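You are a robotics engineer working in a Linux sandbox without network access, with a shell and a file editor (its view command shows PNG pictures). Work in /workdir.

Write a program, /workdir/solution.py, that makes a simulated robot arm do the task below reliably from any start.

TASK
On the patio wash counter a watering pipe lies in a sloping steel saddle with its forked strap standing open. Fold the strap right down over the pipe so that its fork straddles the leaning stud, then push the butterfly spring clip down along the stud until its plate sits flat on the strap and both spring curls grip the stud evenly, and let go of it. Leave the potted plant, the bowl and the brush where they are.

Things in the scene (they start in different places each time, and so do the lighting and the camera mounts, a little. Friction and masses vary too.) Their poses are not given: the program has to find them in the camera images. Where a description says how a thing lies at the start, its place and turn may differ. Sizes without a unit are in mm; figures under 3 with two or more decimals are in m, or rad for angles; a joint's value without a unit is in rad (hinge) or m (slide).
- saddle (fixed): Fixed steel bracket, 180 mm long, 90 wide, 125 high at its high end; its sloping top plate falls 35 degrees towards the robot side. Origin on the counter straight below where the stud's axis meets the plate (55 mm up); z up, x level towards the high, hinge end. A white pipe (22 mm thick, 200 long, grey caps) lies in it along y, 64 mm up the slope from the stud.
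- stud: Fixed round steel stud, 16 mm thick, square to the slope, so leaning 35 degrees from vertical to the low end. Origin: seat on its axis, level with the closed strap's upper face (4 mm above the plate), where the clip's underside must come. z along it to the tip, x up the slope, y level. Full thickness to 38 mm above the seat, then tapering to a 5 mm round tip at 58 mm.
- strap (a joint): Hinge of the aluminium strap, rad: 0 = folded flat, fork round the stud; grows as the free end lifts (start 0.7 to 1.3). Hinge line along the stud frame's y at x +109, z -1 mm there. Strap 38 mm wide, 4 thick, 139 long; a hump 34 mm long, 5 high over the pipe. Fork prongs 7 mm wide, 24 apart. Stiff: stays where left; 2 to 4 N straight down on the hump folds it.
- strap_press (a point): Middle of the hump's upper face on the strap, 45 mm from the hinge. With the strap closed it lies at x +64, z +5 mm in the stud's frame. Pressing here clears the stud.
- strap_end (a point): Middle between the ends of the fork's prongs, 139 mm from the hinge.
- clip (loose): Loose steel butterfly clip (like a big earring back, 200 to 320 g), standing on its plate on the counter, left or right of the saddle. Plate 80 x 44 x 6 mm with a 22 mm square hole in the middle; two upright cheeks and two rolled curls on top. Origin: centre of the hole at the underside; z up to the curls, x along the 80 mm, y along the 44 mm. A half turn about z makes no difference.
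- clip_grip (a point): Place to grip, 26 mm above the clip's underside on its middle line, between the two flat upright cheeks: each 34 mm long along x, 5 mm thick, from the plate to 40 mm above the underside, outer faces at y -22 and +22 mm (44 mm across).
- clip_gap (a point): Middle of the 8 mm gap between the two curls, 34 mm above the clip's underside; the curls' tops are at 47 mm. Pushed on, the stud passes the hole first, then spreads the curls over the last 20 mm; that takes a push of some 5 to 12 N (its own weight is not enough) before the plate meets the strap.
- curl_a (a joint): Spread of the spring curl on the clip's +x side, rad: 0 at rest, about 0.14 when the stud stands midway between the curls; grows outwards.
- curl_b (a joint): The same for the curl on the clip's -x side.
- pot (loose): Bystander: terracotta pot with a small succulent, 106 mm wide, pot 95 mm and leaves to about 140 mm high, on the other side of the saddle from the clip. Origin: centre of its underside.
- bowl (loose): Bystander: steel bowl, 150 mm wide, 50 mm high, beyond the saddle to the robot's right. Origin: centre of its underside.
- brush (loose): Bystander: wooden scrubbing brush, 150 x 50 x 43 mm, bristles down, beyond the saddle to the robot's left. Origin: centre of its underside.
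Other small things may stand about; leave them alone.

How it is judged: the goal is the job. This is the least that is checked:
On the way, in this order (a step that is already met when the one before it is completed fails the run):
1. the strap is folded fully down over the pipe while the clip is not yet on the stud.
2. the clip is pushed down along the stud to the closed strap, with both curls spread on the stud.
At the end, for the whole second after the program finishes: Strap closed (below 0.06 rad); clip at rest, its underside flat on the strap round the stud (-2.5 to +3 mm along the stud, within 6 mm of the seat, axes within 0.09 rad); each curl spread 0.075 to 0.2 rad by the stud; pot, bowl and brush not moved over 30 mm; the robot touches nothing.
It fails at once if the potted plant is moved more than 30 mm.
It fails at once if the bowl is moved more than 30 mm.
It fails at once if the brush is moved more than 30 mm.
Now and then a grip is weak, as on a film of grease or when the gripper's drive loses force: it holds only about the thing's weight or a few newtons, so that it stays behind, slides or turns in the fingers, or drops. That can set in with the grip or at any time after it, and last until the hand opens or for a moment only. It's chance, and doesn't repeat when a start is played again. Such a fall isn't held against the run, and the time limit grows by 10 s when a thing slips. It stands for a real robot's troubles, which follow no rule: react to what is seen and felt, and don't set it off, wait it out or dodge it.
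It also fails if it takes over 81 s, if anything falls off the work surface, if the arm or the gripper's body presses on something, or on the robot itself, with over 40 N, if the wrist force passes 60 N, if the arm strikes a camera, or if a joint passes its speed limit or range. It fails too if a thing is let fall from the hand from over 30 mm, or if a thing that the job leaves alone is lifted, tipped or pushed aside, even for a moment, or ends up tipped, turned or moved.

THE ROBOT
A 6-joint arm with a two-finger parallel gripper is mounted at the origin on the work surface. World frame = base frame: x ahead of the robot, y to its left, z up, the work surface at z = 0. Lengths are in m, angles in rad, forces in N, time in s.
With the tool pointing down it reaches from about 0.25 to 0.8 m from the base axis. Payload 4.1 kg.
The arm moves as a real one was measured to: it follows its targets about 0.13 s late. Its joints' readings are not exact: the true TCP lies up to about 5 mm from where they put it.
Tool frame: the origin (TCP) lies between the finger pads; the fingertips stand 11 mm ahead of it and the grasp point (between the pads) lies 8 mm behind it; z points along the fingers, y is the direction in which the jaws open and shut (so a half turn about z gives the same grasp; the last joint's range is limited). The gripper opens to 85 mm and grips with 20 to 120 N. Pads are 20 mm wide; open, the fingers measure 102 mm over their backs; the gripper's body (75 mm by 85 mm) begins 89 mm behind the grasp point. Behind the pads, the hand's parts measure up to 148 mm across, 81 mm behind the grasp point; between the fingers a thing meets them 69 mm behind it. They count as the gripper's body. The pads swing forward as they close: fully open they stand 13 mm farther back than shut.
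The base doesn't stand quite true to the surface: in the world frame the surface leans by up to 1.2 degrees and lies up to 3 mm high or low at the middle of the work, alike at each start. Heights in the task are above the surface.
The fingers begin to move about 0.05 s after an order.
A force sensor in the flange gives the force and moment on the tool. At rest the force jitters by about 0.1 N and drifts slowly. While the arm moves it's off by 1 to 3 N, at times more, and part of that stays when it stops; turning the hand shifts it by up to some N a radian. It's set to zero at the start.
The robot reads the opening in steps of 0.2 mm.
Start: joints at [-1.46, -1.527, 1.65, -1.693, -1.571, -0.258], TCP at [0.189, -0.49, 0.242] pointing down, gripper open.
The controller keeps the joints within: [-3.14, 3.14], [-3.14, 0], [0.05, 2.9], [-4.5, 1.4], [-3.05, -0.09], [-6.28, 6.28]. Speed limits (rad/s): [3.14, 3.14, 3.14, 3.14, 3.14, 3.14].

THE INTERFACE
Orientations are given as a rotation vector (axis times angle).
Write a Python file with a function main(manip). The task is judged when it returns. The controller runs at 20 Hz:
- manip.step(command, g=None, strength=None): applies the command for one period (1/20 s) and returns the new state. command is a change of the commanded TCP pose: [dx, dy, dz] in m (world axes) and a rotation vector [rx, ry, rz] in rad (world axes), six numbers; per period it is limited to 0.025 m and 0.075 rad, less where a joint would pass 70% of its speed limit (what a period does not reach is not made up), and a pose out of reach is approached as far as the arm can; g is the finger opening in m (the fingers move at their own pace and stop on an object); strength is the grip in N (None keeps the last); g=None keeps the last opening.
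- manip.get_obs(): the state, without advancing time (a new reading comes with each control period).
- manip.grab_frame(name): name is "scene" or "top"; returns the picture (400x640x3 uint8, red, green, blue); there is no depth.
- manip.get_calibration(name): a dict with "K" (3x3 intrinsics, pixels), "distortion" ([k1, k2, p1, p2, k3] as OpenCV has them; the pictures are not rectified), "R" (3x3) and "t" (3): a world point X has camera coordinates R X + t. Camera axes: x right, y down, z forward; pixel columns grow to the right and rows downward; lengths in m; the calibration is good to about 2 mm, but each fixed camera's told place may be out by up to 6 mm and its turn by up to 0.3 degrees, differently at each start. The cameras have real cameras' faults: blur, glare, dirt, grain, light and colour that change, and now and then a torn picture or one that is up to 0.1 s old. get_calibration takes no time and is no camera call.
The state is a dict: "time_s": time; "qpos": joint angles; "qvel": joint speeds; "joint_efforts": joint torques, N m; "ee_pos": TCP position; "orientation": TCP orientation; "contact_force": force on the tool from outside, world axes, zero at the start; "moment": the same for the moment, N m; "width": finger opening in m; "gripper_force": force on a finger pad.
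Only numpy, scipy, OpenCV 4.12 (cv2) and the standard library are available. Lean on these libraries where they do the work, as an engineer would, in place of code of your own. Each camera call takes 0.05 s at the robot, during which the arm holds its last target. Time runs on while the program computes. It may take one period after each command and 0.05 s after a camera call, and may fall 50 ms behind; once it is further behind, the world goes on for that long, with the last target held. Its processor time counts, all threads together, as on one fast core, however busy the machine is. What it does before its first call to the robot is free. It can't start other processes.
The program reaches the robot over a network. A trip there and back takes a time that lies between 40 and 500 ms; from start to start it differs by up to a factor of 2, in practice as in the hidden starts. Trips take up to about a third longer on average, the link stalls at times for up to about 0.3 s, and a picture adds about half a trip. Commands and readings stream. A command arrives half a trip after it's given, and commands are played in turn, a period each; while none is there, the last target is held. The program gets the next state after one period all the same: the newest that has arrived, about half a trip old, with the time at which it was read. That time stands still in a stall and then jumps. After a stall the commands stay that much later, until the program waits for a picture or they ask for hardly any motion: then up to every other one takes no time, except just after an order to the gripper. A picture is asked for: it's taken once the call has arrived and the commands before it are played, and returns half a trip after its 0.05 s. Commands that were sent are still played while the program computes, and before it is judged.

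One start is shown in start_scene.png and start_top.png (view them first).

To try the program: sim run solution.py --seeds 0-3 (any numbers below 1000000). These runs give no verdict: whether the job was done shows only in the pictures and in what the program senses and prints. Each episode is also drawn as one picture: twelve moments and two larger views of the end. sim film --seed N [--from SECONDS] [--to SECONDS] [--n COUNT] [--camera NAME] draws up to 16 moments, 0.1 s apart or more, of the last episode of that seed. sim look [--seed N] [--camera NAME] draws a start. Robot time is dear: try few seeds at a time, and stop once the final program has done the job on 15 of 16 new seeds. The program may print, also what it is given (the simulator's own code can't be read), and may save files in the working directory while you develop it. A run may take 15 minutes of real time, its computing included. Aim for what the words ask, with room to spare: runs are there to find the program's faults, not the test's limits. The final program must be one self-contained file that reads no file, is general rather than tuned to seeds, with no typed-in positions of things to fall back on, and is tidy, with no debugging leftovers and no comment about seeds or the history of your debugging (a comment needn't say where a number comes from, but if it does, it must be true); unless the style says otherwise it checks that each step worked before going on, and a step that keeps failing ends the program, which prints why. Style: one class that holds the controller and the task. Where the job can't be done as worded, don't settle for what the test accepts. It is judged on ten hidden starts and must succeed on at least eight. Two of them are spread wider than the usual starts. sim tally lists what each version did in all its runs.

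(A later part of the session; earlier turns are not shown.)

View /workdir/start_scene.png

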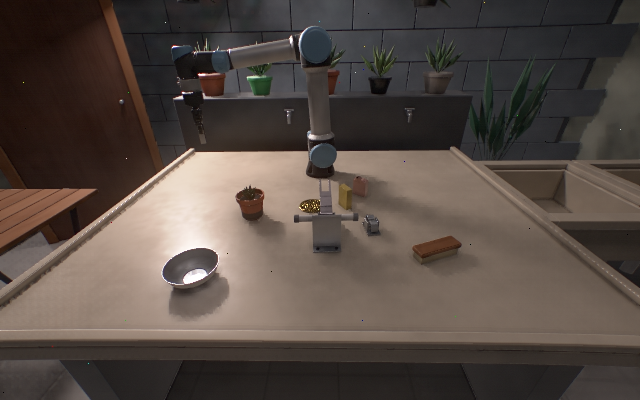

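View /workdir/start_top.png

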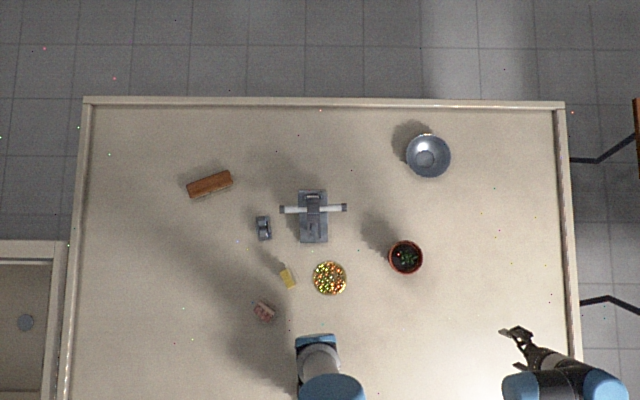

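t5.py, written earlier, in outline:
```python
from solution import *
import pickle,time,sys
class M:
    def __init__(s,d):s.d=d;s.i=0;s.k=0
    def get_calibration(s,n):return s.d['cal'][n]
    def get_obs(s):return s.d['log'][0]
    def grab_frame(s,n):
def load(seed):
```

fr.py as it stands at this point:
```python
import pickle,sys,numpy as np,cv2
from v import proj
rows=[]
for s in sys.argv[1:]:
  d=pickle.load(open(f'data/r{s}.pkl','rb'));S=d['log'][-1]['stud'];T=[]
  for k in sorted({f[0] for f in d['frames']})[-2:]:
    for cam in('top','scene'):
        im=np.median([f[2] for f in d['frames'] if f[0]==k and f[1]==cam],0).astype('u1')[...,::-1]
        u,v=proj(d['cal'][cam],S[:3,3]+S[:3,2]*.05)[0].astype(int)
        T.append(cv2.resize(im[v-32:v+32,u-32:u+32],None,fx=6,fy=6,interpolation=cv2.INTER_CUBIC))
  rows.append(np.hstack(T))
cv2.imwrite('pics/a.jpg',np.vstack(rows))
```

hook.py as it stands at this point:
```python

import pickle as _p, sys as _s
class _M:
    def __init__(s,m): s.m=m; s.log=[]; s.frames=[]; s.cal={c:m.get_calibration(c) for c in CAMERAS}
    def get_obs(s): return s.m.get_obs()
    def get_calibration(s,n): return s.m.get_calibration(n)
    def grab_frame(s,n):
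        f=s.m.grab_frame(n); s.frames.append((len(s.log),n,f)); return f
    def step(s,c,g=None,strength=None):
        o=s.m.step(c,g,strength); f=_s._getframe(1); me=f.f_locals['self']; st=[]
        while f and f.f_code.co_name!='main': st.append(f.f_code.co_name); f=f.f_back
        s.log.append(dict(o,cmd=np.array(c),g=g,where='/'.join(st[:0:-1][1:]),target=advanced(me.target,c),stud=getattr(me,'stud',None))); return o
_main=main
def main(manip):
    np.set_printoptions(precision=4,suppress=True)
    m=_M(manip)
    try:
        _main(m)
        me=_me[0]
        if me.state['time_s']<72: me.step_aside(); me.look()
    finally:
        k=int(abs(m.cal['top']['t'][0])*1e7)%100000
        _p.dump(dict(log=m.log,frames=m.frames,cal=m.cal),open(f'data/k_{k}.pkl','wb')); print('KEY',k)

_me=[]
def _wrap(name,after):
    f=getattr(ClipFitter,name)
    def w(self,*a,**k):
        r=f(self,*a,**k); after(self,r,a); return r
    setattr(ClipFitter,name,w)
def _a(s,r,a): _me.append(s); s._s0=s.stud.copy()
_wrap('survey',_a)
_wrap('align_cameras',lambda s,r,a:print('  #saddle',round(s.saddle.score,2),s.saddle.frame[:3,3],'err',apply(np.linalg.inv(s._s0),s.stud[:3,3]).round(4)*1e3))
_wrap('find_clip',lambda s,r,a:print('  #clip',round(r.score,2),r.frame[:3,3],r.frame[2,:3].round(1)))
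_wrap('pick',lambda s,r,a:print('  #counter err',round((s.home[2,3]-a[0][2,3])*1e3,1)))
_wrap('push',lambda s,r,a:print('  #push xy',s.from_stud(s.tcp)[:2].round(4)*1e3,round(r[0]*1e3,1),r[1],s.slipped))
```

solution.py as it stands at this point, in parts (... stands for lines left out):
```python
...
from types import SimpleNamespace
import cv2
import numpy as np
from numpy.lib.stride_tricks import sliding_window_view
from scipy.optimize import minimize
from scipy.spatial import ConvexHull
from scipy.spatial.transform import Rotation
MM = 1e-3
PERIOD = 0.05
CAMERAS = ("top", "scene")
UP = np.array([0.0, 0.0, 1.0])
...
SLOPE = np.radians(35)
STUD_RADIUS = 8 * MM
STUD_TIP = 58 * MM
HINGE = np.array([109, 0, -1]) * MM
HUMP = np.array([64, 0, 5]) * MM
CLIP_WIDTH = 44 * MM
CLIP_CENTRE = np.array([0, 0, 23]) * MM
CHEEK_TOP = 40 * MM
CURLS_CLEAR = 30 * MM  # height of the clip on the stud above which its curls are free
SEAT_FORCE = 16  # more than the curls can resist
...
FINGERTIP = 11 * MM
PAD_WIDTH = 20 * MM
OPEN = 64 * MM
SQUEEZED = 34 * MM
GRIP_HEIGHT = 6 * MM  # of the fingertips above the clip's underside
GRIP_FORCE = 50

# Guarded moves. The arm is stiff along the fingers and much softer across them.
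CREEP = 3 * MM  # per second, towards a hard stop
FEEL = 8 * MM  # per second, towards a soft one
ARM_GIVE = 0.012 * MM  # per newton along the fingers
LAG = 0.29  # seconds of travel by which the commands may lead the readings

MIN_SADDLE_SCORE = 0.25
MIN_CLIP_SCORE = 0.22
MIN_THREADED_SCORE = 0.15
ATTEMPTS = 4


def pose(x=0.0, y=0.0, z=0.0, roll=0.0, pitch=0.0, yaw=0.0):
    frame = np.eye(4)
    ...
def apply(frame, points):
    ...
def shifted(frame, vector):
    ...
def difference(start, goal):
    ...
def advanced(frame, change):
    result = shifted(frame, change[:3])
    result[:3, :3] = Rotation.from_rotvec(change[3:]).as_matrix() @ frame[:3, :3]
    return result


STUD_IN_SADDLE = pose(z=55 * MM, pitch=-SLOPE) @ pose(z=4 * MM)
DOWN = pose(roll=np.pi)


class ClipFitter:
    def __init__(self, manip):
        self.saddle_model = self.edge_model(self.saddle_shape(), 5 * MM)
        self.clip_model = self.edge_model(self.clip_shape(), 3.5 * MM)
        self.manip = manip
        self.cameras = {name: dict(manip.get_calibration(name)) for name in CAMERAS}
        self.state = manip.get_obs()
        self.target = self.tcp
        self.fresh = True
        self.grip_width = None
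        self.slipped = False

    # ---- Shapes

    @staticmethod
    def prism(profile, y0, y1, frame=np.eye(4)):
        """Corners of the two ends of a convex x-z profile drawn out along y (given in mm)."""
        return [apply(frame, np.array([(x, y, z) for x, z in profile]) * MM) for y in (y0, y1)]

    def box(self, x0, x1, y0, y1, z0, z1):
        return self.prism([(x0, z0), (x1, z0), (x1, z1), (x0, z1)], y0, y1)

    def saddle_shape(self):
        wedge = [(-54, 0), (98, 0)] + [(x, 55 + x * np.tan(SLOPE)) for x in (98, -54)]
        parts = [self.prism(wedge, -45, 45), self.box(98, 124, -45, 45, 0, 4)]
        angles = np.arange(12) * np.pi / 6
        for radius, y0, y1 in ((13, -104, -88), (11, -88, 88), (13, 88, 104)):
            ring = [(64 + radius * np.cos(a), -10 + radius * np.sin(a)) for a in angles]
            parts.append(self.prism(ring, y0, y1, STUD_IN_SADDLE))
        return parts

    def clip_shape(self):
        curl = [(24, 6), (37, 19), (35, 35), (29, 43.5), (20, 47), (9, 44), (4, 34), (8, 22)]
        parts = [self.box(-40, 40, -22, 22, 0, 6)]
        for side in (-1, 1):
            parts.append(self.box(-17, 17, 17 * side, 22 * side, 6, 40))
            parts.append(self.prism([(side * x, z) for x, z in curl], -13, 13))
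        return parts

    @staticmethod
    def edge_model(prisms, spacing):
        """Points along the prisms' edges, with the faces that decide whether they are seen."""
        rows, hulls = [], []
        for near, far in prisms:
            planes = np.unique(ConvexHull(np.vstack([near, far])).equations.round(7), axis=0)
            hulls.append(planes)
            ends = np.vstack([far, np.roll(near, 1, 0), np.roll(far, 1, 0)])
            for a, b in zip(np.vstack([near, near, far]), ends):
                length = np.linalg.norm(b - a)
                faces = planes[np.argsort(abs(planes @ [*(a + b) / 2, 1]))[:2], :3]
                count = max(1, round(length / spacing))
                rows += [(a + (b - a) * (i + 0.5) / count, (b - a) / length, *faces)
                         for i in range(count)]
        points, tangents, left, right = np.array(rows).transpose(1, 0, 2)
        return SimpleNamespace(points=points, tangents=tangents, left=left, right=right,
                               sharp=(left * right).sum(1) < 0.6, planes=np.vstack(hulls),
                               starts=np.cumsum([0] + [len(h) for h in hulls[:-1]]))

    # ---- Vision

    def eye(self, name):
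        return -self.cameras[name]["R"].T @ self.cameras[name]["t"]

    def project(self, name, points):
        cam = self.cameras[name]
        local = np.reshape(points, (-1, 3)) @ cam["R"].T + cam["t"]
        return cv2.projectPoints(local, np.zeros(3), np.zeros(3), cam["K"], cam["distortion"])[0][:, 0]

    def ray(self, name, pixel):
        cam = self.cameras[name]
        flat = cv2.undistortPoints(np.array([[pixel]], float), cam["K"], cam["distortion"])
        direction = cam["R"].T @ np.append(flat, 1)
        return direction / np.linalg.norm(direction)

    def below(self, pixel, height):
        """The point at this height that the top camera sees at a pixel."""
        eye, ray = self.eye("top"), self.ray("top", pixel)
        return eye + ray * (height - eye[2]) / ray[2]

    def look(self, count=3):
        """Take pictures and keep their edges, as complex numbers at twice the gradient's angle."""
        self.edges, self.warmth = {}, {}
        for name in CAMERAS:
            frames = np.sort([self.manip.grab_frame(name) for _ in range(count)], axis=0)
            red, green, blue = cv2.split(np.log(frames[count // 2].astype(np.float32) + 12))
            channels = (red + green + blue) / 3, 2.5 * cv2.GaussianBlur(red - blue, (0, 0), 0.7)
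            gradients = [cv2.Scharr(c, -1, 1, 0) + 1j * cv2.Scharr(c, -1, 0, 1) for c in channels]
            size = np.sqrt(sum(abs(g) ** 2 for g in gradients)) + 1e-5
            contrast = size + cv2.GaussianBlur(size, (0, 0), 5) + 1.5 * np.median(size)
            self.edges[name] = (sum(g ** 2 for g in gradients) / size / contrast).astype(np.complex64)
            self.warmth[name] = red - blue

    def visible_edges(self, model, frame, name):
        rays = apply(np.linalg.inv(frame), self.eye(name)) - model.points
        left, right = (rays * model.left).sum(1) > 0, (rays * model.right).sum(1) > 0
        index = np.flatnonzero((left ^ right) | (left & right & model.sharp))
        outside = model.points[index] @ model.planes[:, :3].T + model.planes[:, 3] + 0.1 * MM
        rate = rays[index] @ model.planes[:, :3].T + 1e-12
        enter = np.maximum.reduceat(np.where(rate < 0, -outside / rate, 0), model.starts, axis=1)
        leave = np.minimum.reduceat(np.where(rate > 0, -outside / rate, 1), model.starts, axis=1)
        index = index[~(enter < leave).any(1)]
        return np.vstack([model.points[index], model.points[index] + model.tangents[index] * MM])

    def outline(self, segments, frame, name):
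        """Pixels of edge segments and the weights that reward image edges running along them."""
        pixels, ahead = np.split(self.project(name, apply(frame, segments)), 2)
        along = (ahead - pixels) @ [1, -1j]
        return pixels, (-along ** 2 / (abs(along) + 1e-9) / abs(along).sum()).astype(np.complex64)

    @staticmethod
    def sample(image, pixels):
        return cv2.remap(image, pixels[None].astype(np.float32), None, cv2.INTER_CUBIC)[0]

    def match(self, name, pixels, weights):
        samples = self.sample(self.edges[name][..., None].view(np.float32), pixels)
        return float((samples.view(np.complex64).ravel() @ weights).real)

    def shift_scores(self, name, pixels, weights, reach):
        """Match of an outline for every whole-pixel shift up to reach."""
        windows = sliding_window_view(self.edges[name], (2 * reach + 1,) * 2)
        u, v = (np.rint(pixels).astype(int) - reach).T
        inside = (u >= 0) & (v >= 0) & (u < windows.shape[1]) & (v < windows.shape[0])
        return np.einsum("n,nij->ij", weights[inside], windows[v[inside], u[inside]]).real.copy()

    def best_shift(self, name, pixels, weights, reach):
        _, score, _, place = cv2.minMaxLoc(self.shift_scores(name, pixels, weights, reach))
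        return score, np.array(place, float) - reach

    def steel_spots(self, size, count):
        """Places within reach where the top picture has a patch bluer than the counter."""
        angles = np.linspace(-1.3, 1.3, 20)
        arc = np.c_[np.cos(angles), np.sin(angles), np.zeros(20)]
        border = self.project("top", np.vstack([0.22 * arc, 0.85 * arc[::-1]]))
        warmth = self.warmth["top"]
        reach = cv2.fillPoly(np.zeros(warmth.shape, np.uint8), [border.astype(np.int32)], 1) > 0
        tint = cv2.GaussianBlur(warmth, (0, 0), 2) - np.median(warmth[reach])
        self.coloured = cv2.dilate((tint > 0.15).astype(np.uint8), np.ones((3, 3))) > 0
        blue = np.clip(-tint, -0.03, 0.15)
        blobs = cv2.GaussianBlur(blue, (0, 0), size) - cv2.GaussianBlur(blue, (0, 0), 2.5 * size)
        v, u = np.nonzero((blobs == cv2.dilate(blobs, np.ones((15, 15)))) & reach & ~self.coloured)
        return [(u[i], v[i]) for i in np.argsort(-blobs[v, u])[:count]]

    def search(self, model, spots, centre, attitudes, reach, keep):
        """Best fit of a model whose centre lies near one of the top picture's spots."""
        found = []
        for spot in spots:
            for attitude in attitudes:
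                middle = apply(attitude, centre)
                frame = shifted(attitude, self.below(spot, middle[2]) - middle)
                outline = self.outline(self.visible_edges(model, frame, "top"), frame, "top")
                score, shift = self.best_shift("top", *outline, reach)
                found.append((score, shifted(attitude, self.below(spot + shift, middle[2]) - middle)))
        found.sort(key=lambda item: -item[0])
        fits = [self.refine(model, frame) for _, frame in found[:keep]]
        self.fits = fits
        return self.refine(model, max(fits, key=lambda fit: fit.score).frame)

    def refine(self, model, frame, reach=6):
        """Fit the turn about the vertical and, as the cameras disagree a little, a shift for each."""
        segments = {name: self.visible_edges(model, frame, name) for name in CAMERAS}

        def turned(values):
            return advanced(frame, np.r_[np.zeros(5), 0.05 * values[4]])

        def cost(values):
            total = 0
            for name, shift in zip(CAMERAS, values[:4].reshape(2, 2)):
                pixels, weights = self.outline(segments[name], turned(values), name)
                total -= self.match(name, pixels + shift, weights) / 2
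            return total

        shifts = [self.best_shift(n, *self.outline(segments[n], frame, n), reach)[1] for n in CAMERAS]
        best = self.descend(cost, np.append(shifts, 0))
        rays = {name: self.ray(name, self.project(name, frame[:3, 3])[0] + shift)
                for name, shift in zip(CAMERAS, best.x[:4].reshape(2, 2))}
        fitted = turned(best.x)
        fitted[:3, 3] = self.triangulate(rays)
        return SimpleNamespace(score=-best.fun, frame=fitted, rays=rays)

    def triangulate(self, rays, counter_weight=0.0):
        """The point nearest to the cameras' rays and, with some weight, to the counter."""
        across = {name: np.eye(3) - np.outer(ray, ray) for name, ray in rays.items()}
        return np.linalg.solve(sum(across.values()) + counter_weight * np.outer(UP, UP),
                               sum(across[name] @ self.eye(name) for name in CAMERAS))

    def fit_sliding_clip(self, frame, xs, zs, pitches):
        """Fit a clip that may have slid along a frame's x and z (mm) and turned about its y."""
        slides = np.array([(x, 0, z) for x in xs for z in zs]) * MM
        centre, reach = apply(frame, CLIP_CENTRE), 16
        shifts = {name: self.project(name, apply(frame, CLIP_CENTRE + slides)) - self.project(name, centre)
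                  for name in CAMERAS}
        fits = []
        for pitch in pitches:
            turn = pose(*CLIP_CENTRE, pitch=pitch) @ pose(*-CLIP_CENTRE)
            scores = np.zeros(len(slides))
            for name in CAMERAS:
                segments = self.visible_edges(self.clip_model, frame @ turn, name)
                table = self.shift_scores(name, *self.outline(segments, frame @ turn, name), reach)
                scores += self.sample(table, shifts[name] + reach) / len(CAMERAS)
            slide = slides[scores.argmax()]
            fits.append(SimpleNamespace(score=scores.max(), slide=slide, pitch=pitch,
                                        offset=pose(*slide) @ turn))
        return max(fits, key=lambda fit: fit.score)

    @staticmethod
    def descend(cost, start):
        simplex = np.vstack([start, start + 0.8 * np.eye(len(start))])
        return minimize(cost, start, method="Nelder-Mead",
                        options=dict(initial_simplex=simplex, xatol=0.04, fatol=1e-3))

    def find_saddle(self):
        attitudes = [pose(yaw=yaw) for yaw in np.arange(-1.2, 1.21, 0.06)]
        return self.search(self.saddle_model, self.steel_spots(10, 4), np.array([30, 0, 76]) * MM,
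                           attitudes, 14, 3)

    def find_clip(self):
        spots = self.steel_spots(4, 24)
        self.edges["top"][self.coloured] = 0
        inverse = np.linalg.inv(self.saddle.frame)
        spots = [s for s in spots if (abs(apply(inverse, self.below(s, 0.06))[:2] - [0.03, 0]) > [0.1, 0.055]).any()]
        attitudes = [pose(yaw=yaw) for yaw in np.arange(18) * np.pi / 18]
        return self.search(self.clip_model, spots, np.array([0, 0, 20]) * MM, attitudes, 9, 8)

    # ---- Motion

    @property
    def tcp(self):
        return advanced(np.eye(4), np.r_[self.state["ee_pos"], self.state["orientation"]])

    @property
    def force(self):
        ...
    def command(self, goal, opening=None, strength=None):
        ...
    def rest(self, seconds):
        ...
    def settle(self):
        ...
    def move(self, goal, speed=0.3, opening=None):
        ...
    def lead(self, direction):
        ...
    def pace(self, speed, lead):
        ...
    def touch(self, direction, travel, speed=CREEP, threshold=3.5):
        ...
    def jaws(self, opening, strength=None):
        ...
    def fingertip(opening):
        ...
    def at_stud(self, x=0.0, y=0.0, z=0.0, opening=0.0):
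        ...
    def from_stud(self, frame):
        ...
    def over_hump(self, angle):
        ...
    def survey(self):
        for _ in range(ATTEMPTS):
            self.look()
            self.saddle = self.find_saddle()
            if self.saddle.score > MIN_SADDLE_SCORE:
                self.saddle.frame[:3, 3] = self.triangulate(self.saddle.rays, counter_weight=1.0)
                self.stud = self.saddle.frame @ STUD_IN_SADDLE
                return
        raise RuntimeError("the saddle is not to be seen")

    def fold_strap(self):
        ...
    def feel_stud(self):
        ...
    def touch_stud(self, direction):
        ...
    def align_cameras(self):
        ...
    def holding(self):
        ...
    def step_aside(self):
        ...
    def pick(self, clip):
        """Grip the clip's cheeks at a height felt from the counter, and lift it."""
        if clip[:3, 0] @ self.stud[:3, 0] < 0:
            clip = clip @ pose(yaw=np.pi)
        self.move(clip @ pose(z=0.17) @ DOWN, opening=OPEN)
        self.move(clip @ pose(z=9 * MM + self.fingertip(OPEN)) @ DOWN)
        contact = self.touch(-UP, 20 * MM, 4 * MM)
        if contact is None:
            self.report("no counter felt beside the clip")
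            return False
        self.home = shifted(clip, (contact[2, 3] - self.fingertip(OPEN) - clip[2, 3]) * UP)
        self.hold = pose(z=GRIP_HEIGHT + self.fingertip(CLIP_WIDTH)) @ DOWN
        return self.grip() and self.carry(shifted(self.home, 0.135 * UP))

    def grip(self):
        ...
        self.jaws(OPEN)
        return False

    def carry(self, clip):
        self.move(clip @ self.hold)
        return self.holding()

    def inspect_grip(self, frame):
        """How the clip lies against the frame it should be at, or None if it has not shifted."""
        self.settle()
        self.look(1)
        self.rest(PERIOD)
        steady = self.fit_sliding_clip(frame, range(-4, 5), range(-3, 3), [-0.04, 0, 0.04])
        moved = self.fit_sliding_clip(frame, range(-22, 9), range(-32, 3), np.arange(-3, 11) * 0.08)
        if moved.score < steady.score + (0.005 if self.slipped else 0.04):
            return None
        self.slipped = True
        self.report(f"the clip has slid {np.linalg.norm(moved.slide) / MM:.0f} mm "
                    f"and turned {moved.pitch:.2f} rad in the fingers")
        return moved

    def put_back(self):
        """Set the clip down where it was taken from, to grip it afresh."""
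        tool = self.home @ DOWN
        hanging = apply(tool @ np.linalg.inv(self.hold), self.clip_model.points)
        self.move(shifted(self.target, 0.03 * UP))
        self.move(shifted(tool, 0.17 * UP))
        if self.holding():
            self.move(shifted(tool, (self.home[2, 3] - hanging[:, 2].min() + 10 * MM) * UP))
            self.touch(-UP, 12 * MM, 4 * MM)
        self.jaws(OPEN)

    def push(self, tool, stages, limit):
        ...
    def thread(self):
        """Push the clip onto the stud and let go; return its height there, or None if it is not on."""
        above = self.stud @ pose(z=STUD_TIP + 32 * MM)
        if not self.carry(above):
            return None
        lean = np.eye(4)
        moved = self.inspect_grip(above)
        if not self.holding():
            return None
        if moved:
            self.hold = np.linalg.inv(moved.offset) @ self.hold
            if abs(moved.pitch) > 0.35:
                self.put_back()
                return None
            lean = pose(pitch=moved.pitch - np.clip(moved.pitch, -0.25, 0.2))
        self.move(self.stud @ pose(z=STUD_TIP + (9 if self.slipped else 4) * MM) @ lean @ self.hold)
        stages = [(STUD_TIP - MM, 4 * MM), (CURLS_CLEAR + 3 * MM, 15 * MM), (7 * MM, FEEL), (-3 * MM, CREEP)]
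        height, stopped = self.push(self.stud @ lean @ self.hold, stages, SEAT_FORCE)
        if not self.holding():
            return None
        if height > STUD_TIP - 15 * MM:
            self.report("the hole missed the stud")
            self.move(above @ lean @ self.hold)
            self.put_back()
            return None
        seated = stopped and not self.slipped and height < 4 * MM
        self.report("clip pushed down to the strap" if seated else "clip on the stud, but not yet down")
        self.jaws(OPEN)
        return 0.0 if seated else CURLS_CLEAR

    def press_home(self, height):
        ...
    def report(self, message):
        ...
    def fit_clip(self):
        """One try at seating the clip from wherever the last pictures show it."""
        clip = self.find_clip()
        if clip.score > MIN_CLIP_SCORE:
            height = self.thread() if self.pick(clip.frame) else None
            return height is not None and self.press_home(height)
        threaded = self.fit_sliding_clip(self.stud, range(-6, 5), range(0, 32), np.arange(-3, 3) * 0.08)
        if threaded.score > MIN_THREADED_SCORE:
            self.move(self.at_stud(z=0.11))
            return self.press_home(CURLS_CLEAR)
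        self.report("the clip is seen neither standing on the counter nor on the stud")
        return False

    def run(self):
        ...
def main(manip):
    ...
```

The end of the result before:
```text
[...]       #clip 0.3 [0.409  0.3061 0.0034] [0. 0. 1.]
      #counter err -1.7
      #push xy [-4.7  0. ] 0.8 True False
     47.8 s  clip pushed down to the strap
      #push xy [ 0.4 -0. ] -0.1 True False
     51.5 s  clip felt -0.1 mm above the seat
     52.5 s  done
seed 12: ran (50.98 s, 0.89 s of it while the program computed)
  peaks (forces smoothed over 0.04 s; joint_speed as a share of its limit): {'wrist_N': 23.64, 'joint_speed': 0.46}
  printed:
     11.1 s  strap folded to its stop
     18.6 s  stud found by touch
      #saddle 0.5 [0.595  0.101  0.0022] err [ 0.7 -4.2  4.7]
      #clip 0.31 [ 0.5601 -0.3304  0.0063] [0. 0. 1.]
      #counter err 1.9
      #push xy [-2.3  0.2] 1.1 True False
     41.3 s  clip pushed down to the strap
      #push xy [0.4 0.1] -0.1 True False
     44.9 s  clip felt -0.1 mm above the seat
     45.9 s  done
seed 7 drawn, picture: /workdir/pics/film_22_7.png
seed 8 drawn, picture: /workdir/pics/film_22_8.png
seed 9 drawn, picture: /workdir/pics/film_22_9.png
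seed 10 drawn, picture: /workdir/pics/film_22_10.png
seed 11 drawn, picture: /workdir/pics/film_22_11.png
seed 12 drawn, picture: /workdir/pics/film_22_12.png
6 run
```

```bash
cd /workdir; cat > t6.py <<'E'
from t5 import *
np.set_printoptions(precision=1,suppress=True)
T=[]
for s in sys.argv[1:]:
    d,m,r=load(s);L=d['log']
    i=[i for i,o in enumerate(L) if 'thread' in o['where'] and 'push' in o['where']][-8]
    px=apply(np.linalg.inv(r.stud),L[i]['ee_pos'])[0]
    j=[i for i,o in enumerate(L) if o['where'].endswith('pick/touch')][-1]
    r.state=L[j];g=r.tcp;true=g[:3,3]-px*g[:3,0];true[2]-=r.fingertip(OPEN)+.0009
    m.k=max(f[0] for f in d['frames'] if f[0]<j);r.look();c=r.find_clip();ex=g[:3,0]
    e=lambda p:((p-true)@ex*1e3).round(1)
    P={n:r.eye(n)+c.rays[n]*(true[2]-r.eye(n)[2])/c.rays[n][2] for n in CAMERAS}
    print(s,'y',true[1].round(2),'ex',ex[:2],'tri',e(c.frame[:3,3]),'top',e(P['top']),'scene',e(P['scene']),'z',(true[2]*1e3).round(1))
    T.append(draw(r,m,c.frame,apply(c.frame,CLIP_CENTRE)))
d,m,r=load(11);sp=r.steel_spots(4,60);u=r.project('top',[.409,.306,.02])[0];print(u,[(i,p) for i,p in enumerate(sp) if np.linalg.norm(p-u)<25])
im=m.grab_frame('top')[...,::-1].copy()
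for p in sp[:24]:cv2.circle(im,tuple(map(int,p)),3,(0,0,255))
w=cv2.GaussianBlur(r.warmth['top'],(0,0),2);w=np.clip(128+(w-np.median(w[150:300,200:400]))*600,0,255).astype('u1')
cv2.imwrite('pics/a.jpg',np.hstack([im,np.dstack([w]*3)]))
E
python3 t6.py 0 1 3 4 5 6 7 8 9 10 11 12
```

View /workdir/pics/a.jpg

```text
0 y 0.32 ex [ 0.8 -0.6] tri -0.2 top 0.3 scene 1.9 z -0.1
1 y -0.3 ex [0.5 0.8] tri 1.2 top 2.1 scene 3.5 z 7.4
3 y 0.33 ex [0.8 0.6] tri -2.7 top -3.0 scene -1.1 z 0.1
4 y 0.4 ex [ 1.  -0.2] tri 0.7 top 0.6 scene -3.2 z -0.2
5 y 0.36 ex [ 0.3 -1. ] tri 2.7 top 2.2 scene 1.3 z 0.6
6 y -0.29 ex [ 0.7 -0.7] tri -0.2 top -0.5 scene 0.6 z 7.7
7 y -0.19 ex [-0.1 -1. ] tri -1.1 top -0.6 scene -0.0 z 5.6
8 y 0.24 ex [1.  0.1] tri -3.3 top -3.4 scene 1.2 z 1.2
9 y -0.26 ex [ 0.3 -0.9] tri -0.4 top 0.1 scene -1.7 z 6.5
10 y 0.31 ex [ 0.5 -0.9] tri -0.1 top -0.4 scene -0.9 z 1.0
11 y 0.31 ex [1.  0.1] tri -5.1 top -5.3 scene -9.2 z 0.7
12 y -0.33 ex [ 0.5 -0.9] tri -2.6 top -3.6 scene -1.8 z 7.2
[230.2 255.3] [(18, (np.int64(246), np.int64(238))), (19, (np.int64(218), np.int64(235))), (29, (np.int64(227), np.int64(261))), (32, (np.int64(251), np.int64(257)))]
```

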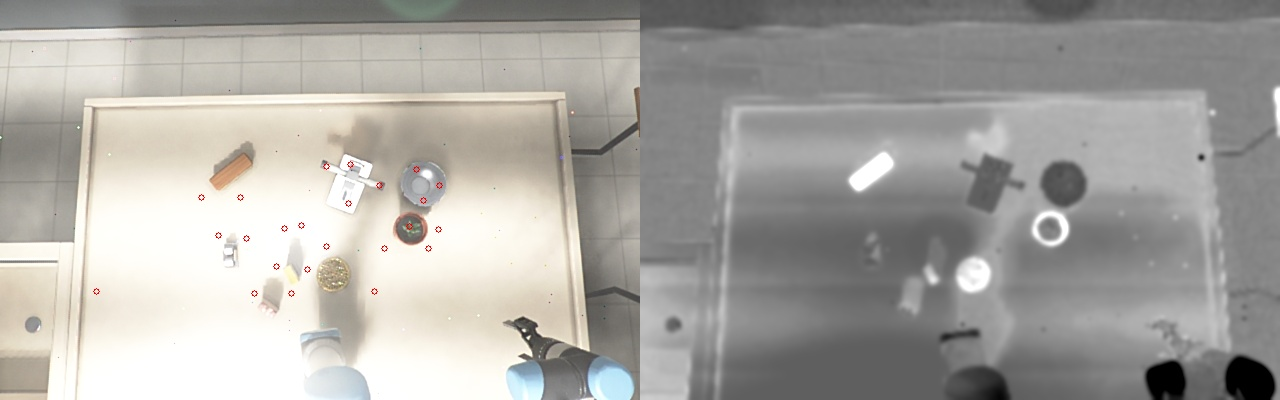

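```bash
cd /workdir; python3 - <<'E'
s=open('solution.py').read()
a=s.index('    def look(');b=s.index('    def visible_edges')
s=s[:a]+'''    def look(self, count=3):
        """Take pictures and keep their edges, as complex numbers at twice the gradient's angle."""
        for name in CAMERAS:
            frames = np.sort([self.manip.grab_frame(name) for _ in range(count)], axis=0)
            self.pictures[name] = np.log(frames[count // 2].astype(np.float32) + 12)
            red, green, blue = cv2.split(self.pictures[name])
            channels = (red + green + blue) / 3, 2.5 * cv2.GaussianBlur(red - blue, (0, 0), 0.7)
            gradients = [cv2.Scharr(c, -1, 1, 0) + 1j * cv2.Scharr(c, -1, 0, 1) for c in channels]
            size = np.sqrt(sum(abs(g) ** 2 for g in gradients)) + 1e-5
            contrast = size + cv2.GaussianBlur(size, (0, 0), 5) + 1.5 * np.median(size)
            self.edges[name] = (sum(g ** 2 for g in gradients) / size / contrast).astype(np.complex64)

'''+s[b:]
s=s.replace('        self.state = manip.get_obs()\n','        self.pictures, self.edges = {}, {}\n        self.state = manip.get_obs()\n')
a=s.index('    def steel_spots');b=s.index('    def refine(')
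s=s[:a]+'''    def steel_spots(self, size, count):
        """Pixels of the top picture, within reach, where something uncoloured stands out."""
        angles = np.linspace(-1.3, 1.3, 20)
        arc = np.c_[np.cos(angles), np.sin(angles), np.zeros(20)]
        border = self.project("top", np.vstack([0.22 * arc, 0.85 * arc[::-1]])).astype(np.int32)
        picture = cv2.medianBlur(self.pictures["top"], 3)
        reach = cv2.fillPoly(np.zeros(picture.shape[:2], np.uint8), [border], 1) > 0
        warmth = cv2.GaussianBlur(picture[..., 0] - picture[..., 2], (0, 0), 4)
        uncoloured = warmth < np.median(warmth[reach]) + 0.15
        detail = abs(picture - cv2.GaussianBlur(picture, (0, 0), 2)).sum(2)
        blobs = cv2.GaussianBlur(np.sqrt(detail), (0, 0), size)
        v, u = np.nonzero((blobs == cv2.dilate(blobs, np.ones((11, 11)))) & reach & uncoloured)
        return [np.array([u[i], v[i]]) for i in np.argsort(-blobs[v, u])[:count]]

    def search(self, model, spots, centre, attitudes, reach, keep):
        """Best fit of a model whose centre lies near one of the top picture's spots."""
        found = []
        for spot in spots:
            for attitude in attitudes:
                middle = apply(attitude, centre)
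                frame = shifted(attitude, self.below(spot, middle[2]) - middle)
                outline = self.outline(self.visible_edges(model, frame, "top"), frame, "top")
                score, shift = self.best_shift("top", *outline, reach)
                found.append((score, shifted(attitude, self.below(spot + shift, middle[2]) - middle)))
        if not found:
            return SimpleNamespace(score=0.0)
        found.sort(key=lambda item: -item[0])
        fits = [self.refine(model, frame) for _, frame in found[:keep]]
        self.fits = fits
        return self.refine(model, max(fits, key=lambda fit: fit.score).frame)

'''+s[b:]
a=s.index('    def find_saddle');b=s.index('    # ---- Motion')
s=s[:a]+'''    def find_saddle(self):
        attitudes = [pose(yaw=yaw) for yaw in np.arange(-15, 16) * 0.07]
        centre = np.array([45, 0, 86]) * MM
        return self.search(self.saddle_model, self.steel_spots(12, 8), centre, attitudes, 22, 3)

    def find_clip(self):
        def off_saddle(spot):
            x, y, _ = apply(np.linalg.inv(self.saddle.frame), self.below(spot, 60 * MM)) / MM
            return not (-55 < x < 125 and abs(y) < 50)

        spots = filter(off_saddle, self.steel_spots(5, 30))
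        attitudes = [pose(yaw=yaw) for yaw in np.arange(18) * np.pi / 18]
        return self.search(self.clip_model, spots, CLIP_CENTRE, attitudes, 14, 8)

'''+s[b:]
open('solution.py','w').write(s)
E
cat > t7.py <<'E'
from t5 import *
np.set_printoptions(precision=3,suppress=True)
for s in sys.argv[1:]:
    t=time.process_time();d,m,r=load(s);L=d['log'];t1=time.process_time()
    c=r.find_clip();t2=time.process_time()
    def rank(size,p):
        sp=np.array(r.steel_spots(size,99));e=abs(sp-r.project('top',p)).max(1);return int(e.argmin()),len(sp),int(e.min())
    print(s,round(r.saddle.score,2),rank(12,apply(r.saddle.frame,np.array([.045,0,.086]))),round(c.score,2),c.frame[:3,3],rank(5,apply(c.frame,CLIP_CENTRE)),max([0]+[round(float(f.score),2) for f in r.fits if np.linalg.norm(f.frame[:3,3]-c.frame[:3,3])>.01]),round(t1-t,1),round(t2-t1,1),end=' | ')
    I=[i for i,o in enumerate(L) if 'thread' in o['where'] and 'push' in o['where']]
    if I:
      i=I[-8];px=apply(np.linalg.inv(r.stud),L[i]['ee_pos'])[0]
      m.k=max(f[0] for f in d['frames'] if f[0]<i);r.look(1);above=r.stud@pose(z=.09)
      a=r.fit_sliding_clip(above,range(-8,9),range(-2,1),[0])
      b=r.fit_sliding_clip(above, range(-22, 9), range(-32, 3), np.arange(-3, 11) * 0.08)
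      print('true',round(-px*1e3,1),'seen',a.slide[0]*1e3,round(a.score,2),round(b.score-a.score,3),end=' | ')
    for m.k in sorted({f[0] for f in d['frames']})[1:]:
      if L[m.k-1]['width']>.05:
        r.look();f=r.fit_sliding_clip(r.stud, range(-6, 5), range(-3, 32), np.arange(-3, 3) * 0.08);print(round(f.score,2),f.slide[::2]*1e3,f.pitch,end=';')
    print()
E
OMP_NUM_THREADS=1 python3 t7.py 0 1 2 3 4 5 6 7 8 9 10 11 12
```

```text
0 0.38 (2, 11, 9) 0.3 [ 0.512  0.322 -0.002] (7, 66, 5) 0.18 0.8 0.9 | true 0.1 seen -1.0 0.17 0.0 | 
1 0.48 (1, 8, 4) 0.36 [ 0.431 -0.302  0.005] (1, 60, 1) 0.24 0.8 0.9 | true -1.2 seen 1.0 0.25 0.0 | 
2 0.46 (1, 9, 1) 0.32 [ 0.453 -0.217  0.005] (4, 69, 3) 0.2 0.8 0.9 | 0.21 [ 4. -3.] -0.08;
3 0.46 (1, 9, 8) 0.31 [ 0.438  0.333 -0.002] (0, 63, 1) 0.2 0.8 0.9 | true 2.7 seen 4.0 0.21 0.02 | 
4 0.43 (1, 7, 4) 0.37 [0.446 0.4   0.002] (1, 61, 0) 0.23 0.8 1.0 | true -0.7 seen -1.0 0.19 0.027 | 0.16 [ 4. -2.] -0.16;
5 0.44 (1, 10, 11) 0.29 [0.38  0.355 0.002] (2, 55, 2) 0.22 0.9 0.9 | true -2.7 seen -5.0 0.16 0.006 | 0.25 [ 1. -2.] 0.0;
6 0.39 (2, 9, 2) 0.27 [ 0.413 -0.287  0.007] (0, 71, 2) 0.17 0.8 1.0 | true 0.1 seen 1.0 0.17 0.0 | 0.28 [-1.  1.] 0.0;
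7 0.47 (1, 10, 3) 0.36 [ 0.442 -0.185  0.008] (1, 66, 1) 0.18 0.7 0.9 | true 1.1 seen 3.0 0.23 0.01 | 0.19 [4. 1.] 0.0;
8 0.45 (1, 8, 4) 0.28 [ 0.416  0.239 -0.002] (2, 67, 1) 0.24 0.8 1.0 | true 3.2 seen -2.0 0.18 0.018 | 0.24 [-4. -2.] 0.0;
9 0.39 (1, 7, 5) 0.35 [ 0.493 -0.26   0.003] (1, 55, 0) 0.23 0.7 1.0 | true 0.3 seen 2.0 0.16 0.005 | 0.19 [ 4. -1.] -0.16;
10 0.44 (0, 8, 6) 0.35 [0.377 0.31  0.001] (0, 61, 2) 0.19 0.8 0.8 | true 0.1 seen 2.0 0.25 0.002 | 0.26 [ 0. -3.] 0.0;
11 0.43 (1, 6, 7) 0.3 [0.409 0.306 0.004] (3, 46, 1) 0.24 0.6 0.9 | true 5.1 seen 2.0 0.25 0.013 | 0.08 [4. 1.] -0.16;0.19 [-3.  0.] -0.16;
12 0.5 (1, 10, 12) 0.31 [ 0.56  -0.33   0.007] (1, 71, 0) 0.2 0.7 0.8 | true 2.5 seen 3.0 0.17 0.005 | 0.25 [ 3. -1.] 0.0;
```

```bash
cd /workdir; cat > t8.py <<'E'
from t5 import *
np.set_printoptions(precision=3,suppress=True)
def bal(r,f):
    out=[]
    for n in CAMERAS:
        px,w=r.outline(r.visible_edges(r.clip_model,f.frame,n),f.frame,n)
        px=px+r.project(n,r.eye(n)+f.rays[n])-r.project(n,f.frame[:3,3])
        c=px-px.mean(0)
        out+=[r.match(n,px[k],w[k])/abs(w[k]).sum() for a in np.arange(8)*np.pi/4 for k in [c@[np.cos(a),np.sin(a)]>0]]
    return min(out)
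T=[];E=[]
for s in sys.argv[1:]:
    d,m,r=load(s);c=r.find_clip()
    F=sorted([f for f in r.fits if np.linalg.norm(f.frame[:3,3]-c.frame[:3,3])>.01],key=lambda f:-f.score)
    print(s,[(round(float(f.score),2),round(float(bal(r,f)),2),f.frame[:3,3]) for f in [c]+F[:2]])
    if F[0].score>.215:T.append(draw(r,m,F[0].frame,F[0].frame[:3,3]))
cv2.imwrite('pics/b.jpg',np.vstack([np.hstack(T[i:i+2]) for i in range(0,len(T)-1,2)])[::2,::2])
E
OMP_NUM_THREADS=1 python3 t8.py 0 1 2 3 4 5 6 7 8 9 10 11 12; python3 fr.py 6 8 12
```

View /workdir/pics/a.jpg

```text
0 [(0.3, 0.21, array([ 0.512,  0.322, -0.002])), (0.18, 0.08, array([ 0.435, -0.258,  0.007])), (0.17, 0.02, array([ 0.74 , -0.307,  0.029]))]
1 [(0.36, 0.32, array([ 0.431, -0.302,  0.005])), (0.24, 0.05, array([0.349, 0.111, 0.006])), (0.23, 0.05, array([0.349, 0.111, 0.007]))]
2 [(0.32, 0.26, array([ 0.453, -0.217,  0.005])), (0.2, 0.05, array([0.457, 0.23 , 0.004])), (0.2, 0.05, array([0.457, 0.23 , 0.004]))]
3 [(0.31, 0.25, array([ 0.438,  0.333, -0.002])), (0.2, 0.1, array([ 0.678, -0.329,  0.011])), (0.2, -0.0, array([0.297, 0.174, 0.008]))]
4 [(0.37, 0.29, array([0.446, 0.4  , 0.002])), (0.23, 0.15, array([0.437, 0.107, 0.031])), (0.23, 0.15, array([0.436, 0.106, 0.031]))]
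5 [(0.29, 0.2, array([0.38 , 0.355, 0.002])), (0.22, 0.04, array([0.347, 0.106, 0.009])), (0.22, 0.04, array([0.347, 0.106, 0.009]))]
6 [(0.27, 0.22, array([ 0.413, -0.287,  0.007])), (0.17, 0.05, array([0.516, 0.245, 0.008])), (0.17, 0.05, array([0.507, 0.24 , 0.001]))]
7 [(0.36, 0.31, array([ 0.442, -0.185,  0.008])), (0.18, 0.05, array([ 0.459, -0.155,  0.022])), (0.17, 0.04, array([ 0.753, -0.291,  0.015]))]
8 [(0.28, 0.12, array([ 0.416,  0.239, -0.002])), (0.24, 0.1, array([ 0.451, -0.347,  0.015])), (0.23, -0.0, array([ 0.454, -0.342,  0.019]))]
9 [(0.35, 0.3, array([ 0.493, -0.26 ,  0.003])), (0.23, 0.11, array([0.413, 0.278, 0.003])), (0.21, -0.04, array([ 0.431,  0.272, -0.001]))]
10 [(0.35, 0.29, array([0.377, 0.31 , 0.001])), (0.19, 0.02, array([ 0.731, -0.225,  0.011])), (0.19, 0.01, array([ 0.735, -0.228,  0.01 ]))]
11 [(0.3, 0.24, array([0.409, 0.306, 0.004])), (0.24, 0.07, array([ 0.462, -0.279,  0.012])), (0.22, 0.06, array([0.346, 0.107, 0.014]))]
12 [(0.31, 0.23, array([ 0.56 , -0.33 ,  0.007])), (0.2, 0.07, array([ 0.752, -0.284,  0.012])), (0.18, 0.08, array([ 0.659, -0.317,  0.014]))]
```

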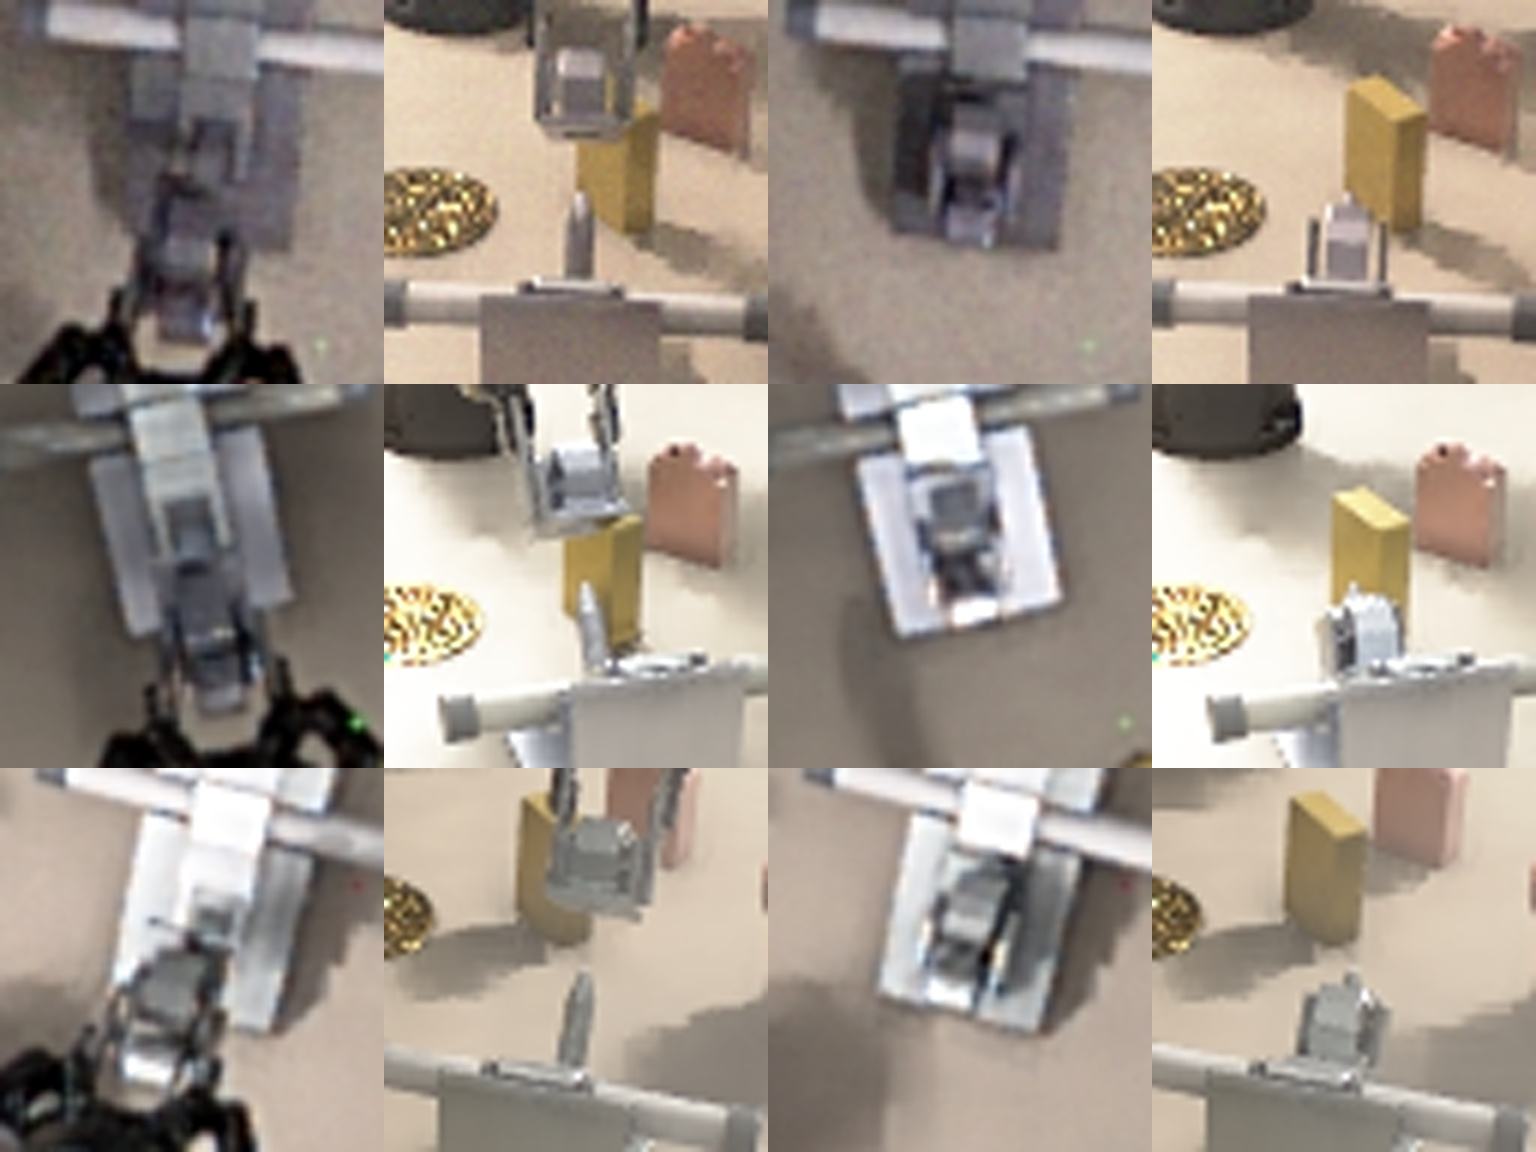

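```bash
cd /workdir; python3 - <<'E'
s=open('solution.py').read()
def sub(a,b,new):
    global s
    i=s.index(a);j=s.index(b,i);s=s[:i]+new+s[j:]
def rep(a,b):
    global s
    assert a in s,a
    s=s.replace(a,b)
sub('    def visible_edges','    def outline','''    @staticmethod
    def hidden(model, points, eye):
        """Which points the model's prisms hide from an eye, all given in the model's frame."""
        outside = points @ model.planes[:, :3].T + model.planes[:, 3] + 0.1 * MM
        rate = (eye - points) @ model.planes[:, :3].T + 1e-12
        enter = np.maximum.reduceat(np.where(rate < 0, -outside / rate, 0), model.starts, axis=1)
        leave = np.minimum.reduceat(np.where(rate > 0, -outside / rate, 1), model.starts, axis=1)
        return (enter < leave).any(1)

    def behind_saddle(self, points, eye):
        if self.saddle is None:
            return np.zeros(len(points), bool)
        inverse = np.linalg.inv(self.saddle.frame)
        return self.hidden(self.saddle_model, apply(inverse, points), apply(inverse, eye))

    def visible_edges(self, model, frame, name):
        """Starts, followed by ends, of short segments along the edges that a camera sees."""
        eye = apply(np.linalg.inv(frame), self.eye(name))
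        left, right = (((eye - model.points) * face).sum(1) > 0 for face in (model.left, model.right))
        index = np.flatnonzero((left ^ right) | (left & right & model.sharp))
        index = index[~self.hidden(model, model.points[index], eye)]
        return np.vstack([model.points[index], model.points[index] + model.tangents[index] * MM])

''')
sub('    def steel_spots','    def search','''    def within_reach(self):
        """Mask of the top picture's pixels that show counter the arm can reach."""
        angles = np.linspace(-1.3, 1.3, 20)
        arc = np.c_[np.cos(angles), np.sin(angles), np.zeros(20)]
        border = self.project("top", np.vstack([0.22 * arc, 0.85 * arc[::-1]])).astype(np.int32)
        return cv2.fillPoly(np.zeros(self.edges["top"].shape, np.uint8), [border], 1) > 0

    def spots(self, size, count):
        """Pixels of the top picture where something of about this size stands out."""
        picture = cv2.medianBlur(self.pictures["top"], 3)
        detail = abs(picture - cv2.GaussianBlur(picture, (0, 0), 2)).sum(2)
        blobs = cv2.GaussianBlur(np.sqrt(detail), (0, 0), size)
        peaks = blobs == cv2.dilate(blobs, np.ones((11, 11)))
        v, u = np.nonzero(peaks & self.within_reach() & (self.warmth < MAX_WARMTH))
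        return [np.array([u[i], v[i]]) for i in np.argsort(-blobs[v, u])[:count]]

''')
rep('''.astype(np.complex64)

    @staticmethod
    def hidden''','''.astype(np.complex64)
        warmth = cv2.GaussianBlur(self.pictures["top"][..., 0] - self.pictures["top"][..., 2], (0, 0), 3)
        self.warmth = warmth - np.median(warmth[self.within_reach()])

    @staticmethod
    def hidden''')
rep('self.steel_spots','self.spots')
sub('        if not found:','    def fit_sliding_clip','''        found.sort(key=lambda item: -item[0])
        return [self.refine(model, frame) for _, frame in found[:keep]]

    def refine(self, model, frame):
        """Fit the turn about the vertical and, as the cameras disagree a little, a shift for each."""
        views = {}
        for name in CAMERAS:
            segments = self.visible_edges(model, frame, name)
            starts = np.split(apply(frame, segments), 2)[0]
            seen = np.tile(~self.behind_saddle(starts, self.eye(name)), 2)
            if seen.mean() > 0.5:
                views[name] = segments[seen]
        if "top" not in views:
            return SimpleNamespace(score=0.0, frame=frame)

        def turned(values):
            return advanced(frame, np.r_[np.zeros(5), 0.05 * values[-1]])

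        def outlines(values):
            candidate = turned(values)
            for (name, segments), shift in zip(views.items(), values[:-1].reshape(-1, 2)):
                pixels, weights = self.outline(segments, candidate, name)
                yield name, pixels + shift, weights

        start = np.zeros(2 * len(views) + 1)
        start[:-1] = np.ravel([self.best_shift(*outline, 6)[1] for outline in outlines(start)])
        simplex = np.vstack([start, start + 0.8 * np.eye(len(start))])
        best = minimize(lambda values: -np.mean([self.match(*outline) for outline in outlines(values)]),
                        start, method="Nelder-Mead",
                        options=dict(initial_simplex=simplex, xatol=0.04, fatol=1e-3))
        rays = {name: self.ray(name, self.project(name, frame[:3, 3])[0] + shift)
                for name, shift in zip(views, best.x[:-1].reshape(-1, 2))}
        fitted = turned(best.x)
        fitted[:3, 3] = self.triangulate(rays, counter_weight=0.01)
        weakest = min(self.weakest_half(*outline) for outline in outlines(best.x))
        return SimpleNamespace(score=(weakest - best.fun) / 2, frame=fitted, rays=rays)

    def weakest_half(self, name, pixels, weights):
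        """Match of the outline's worst half; other things tend to fit on one side only."""
        offsets = (pixels - pixels.mean(0)) @ [1, 1j]
        halves = [(offsets * np.exp(1j * angle)).real > 0 for angle in np.arange(8) * np.pi / 4]
        return min(self.match(name, pixels[h], weights[h]) / abs(weights[h]).sum() for h in halves)

    def triangulate(self, rays, counter_weight):
        """The point nearest to the cameras' rays and, with some weight, to the counter."""
        across = {name: np.eye(3) - np.outer(ray, ray) for name, ray in rays.items()}
        return np.linalg.solve(sum(across.values()) + counter_weight * np.outer(UP, UP),
                               sum(across[name] @ self.eye(name) for name in rays))

    def choose(self, model, fits, least):
        """The best of the fits, refined once more, or None if none scores enough."""
        good = [fit for fit in fits if fit.score > least]
        return self.refine(model, max(good, key=lambda fit: fit.score).frame) if good else None

''')
rep('"""Best fit of a model whose centre lies near one of','"""Likely fits of a model whose centre lies near one of')
rep('''        return self.search(self.saddle_model, self.spots(12, 8), centre, attitudes, 22, 3)
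''','''        fits = self.search(self.saddle_model, self.spots(12, 8), centre, attitudes, 22, 3)
        return self.choose(self.saddle_model, fits, MIN_SADDLE_SCORE)
''')
sub('        spots = filter(off_saddle','    # ---- Motion','''        def plausible(fit):
            pixels = self.project("top", apply(fit.frame, self.clip_model.points))
            return (abs(fit.frame[2, 3] - self.saddle.frame[2, 3]) < 18 * MM
                    and self.sample(self.warmth, pixels).mean() < MAX_WARMTH)

        spots = filter(off_saddle, self.spots(5, 30))
        attitudes = [pose(yaw=yaw) for yaw in np.arange(18) * np.pi / 18]
        fits = self.search(self.clip_model, spots, CLIP_CENTRE, attitudes, 14, 12)
        return self.choose(self.clip_model, filter(plausible, fits), MIN_CLIP_SCORE)

''')
rep('            if self.saddle.score > MIN_SADDLE_SCORE:','            if self.saddle:')
rep('        if clip.score > MIN_CLIP_SCORE:','        if clip:')
rep('MIN_SADDLE_SCORE = 0.25\nMIN_CLIP_SCORE = 0.22','# Vision.\nMAX_WARMTH = 0.17  # log of red over blue, relative to the counter, that steel can show\nMIN_SADDLE_SCORE = 0.2\nMIN_CLIP_SCORE = 0.17')
rep('        self.state = manip.get_obs()\n','        self.warmth = self.saddle = self.stud = self.home = self.hold = None\n        self.state = manip.get_obs()\n')
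rep("pose(z=9 * MM + self.fingertip(OPEN))","pose(z=11 * MM + self.fingertip(OPEN))")
rep("self.touch(-UP, 20 * MM, 4 * MM)","self.touch(-UP, 22 * MM, 4 * MM)")
sub('    def inspect_grip','    def put_back','''    def inspect_grip(self, frame):
        """Correct the hold for how the clip is seen to lie against a frame; return its turn."""
        self.settle()
        self.look(1)
        steady = self.fit_sliding_clip(frame, range(-8, 9), range(-2, 2), [0.0])
        moved = self.fit_sliding_clip(frame, range(-22, 9), range(-32, 3), np.arange(-3, 11) * 0.08)
        self.rest(PERIOD)
        if moved.score < steady.score + (0.01 if self.slipped else 0.04):
            # This view and the one the clip was picked by are about equally good.
            self.hold = pose(x=-steady.slide[0] / 2) @ self.hold
            return 0.0
        self.slipped = True
        self.hold = np.linalg.inv(moved.offset) @ self.hold
        self.report(f"the clip has slid {np.linalg.norm(moved.slide) / MM:.0f} mm "
                    f"and turned {moved.pitch:.2f} rad in the fingers")
        return moved.pitch

''')
sub('        lean = np.eye(4)\n','        self.move(self.stud @ pose(z=STUD_TIP + (9','''        turn = self.inspect_grip(above)
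        if not self.holding():
            return None
        if abs(turn) > 0.35:
            self.put_back()
            return None
        lean = pose(pitch=turn - np.clip(turn, -0.25, 0.2))
''')
open('solution.py','w').write(s)
h=open('hook.py').read().replace("round(r.score,2),r.frame[:3,3],r.frame[2,:3].round(1))","r and (round(float(r.score),2),r.frame[:3,3],list(r.rays)))")
open('hook.py','w').write(h)
E
cat > t7.py <<'E'
from t5 import *
np.set_printoptions(precision=3,suppress=True)
ch=ClipFitter.choose
def f(s,m,fits,l): s.fits=list(fits);return ch(s,m,s.fits,l)
ClipFitter.choose=f
for s in sys.argv[1:]:
    t=time.process_time();d,m,r=load(s);t1=time.process_time()
    c=r.find_clip();t2=time.process_time()
    print(s,round(r.saddle.score,2),round(c.score,2),c.frame[:3,3],list(c.rays),max([0]+[round(float(f.score),2) for f in r.fits if np.linalg.norm(f.frame[:3,3]-c.frame[:3,3])>.01]),round(t1-t,1),round(t2-t1,1),end=' | ')
    m.k=d['frames'][-1][0]
    if d['log'][m.k-1]['width']>.05:
        r.look();r.find_clip();print('end',[(round(float(f.score),2),f.frame[:3,3]) for f in sorted(r.fits,key=lambda f:-f.score)[:1]],end='')
    print()
E
OMP_NUM_THREADS=1 python3 t7.py 0 1 2 3 4 5 6 7 8 9 10 11 12
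```

```text
0 0.3 0.26 [ 0.512  0.322 -0.002] ['top', 'scene'] 0.13 0.8 1.1 | 
1 0.43 0.34 [ 0.43  -0.302  0.005] ['top', 'scene'] 0.18 0.8 1.1 | 
2 0.39 0.29 [ 0.453 -0.218  0.005] ['top', 'scene'] 0.15 0.8 1.1 | end [(0.11, array([0.475, 0.241, 0.003]))]
3 0.43 0.28 [ 0.437  0.333 -0.002] ['top', 'scene'] 0.15 0.9 1.1 | 
4 0.36 0.33 [0.446 0.4   0.002] ['top', 'scene'] 0.17 0.8 1.2 | 
5 0.38 0.25 [0.38  0.355 0.002] ['top', 'scene'] 0.16 0.7 1.1 | end [(0.13, array([ 0.429, -0.254,  0.015]))]
6 0.36 0.25 [ 0.412 -0.287  0.007] ['top', 'scene'] 0.13 0.8 1.1 | end [(0.14, array([ 0.701, -0.324,  0.015]))]
7 0.42 0.34 [ 0.442 -0.185  0.008] ['top', 'scene'] 0.12 0.8 1.1 | end [(0.17, array([ 0.678, -0.356,  0.017]))]
8 0.38 0.3 [ 0.416  0.239 -0.001] ['top', 'scene'] 0.15 0.8 1.1 | end [(0.16, array([ 0.628, -0.348,  0.011]))]
9 0.37 0.32 [ 0.493 -0.26   0.002] ['top', 'scene'] 0.18 0.7 1.2 | end [(0.19, array([0.413, 0.28 , 0.003]))]
10 0.39 0.32 [0.377 0.31  0.001] ['top', 'scene'] 0.16 0.7 1.0 | end [(0.17, array([ 0.656, -0.299,  0.005]))]
11 0.37 0.27 [0.409 0.306 0.004] ['top', 'scene'] 0.16 0.6 1.1 | end [(0.2, array([0.342, 0.109, 0.009]))]
12 0.46 0.27 [ 0.56  -0.33   0.006] ['top', 'scene'] 0.17 0.7 0.9 | end [(0.15, array([ 0.661, -0.321,  0.017]))]
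```

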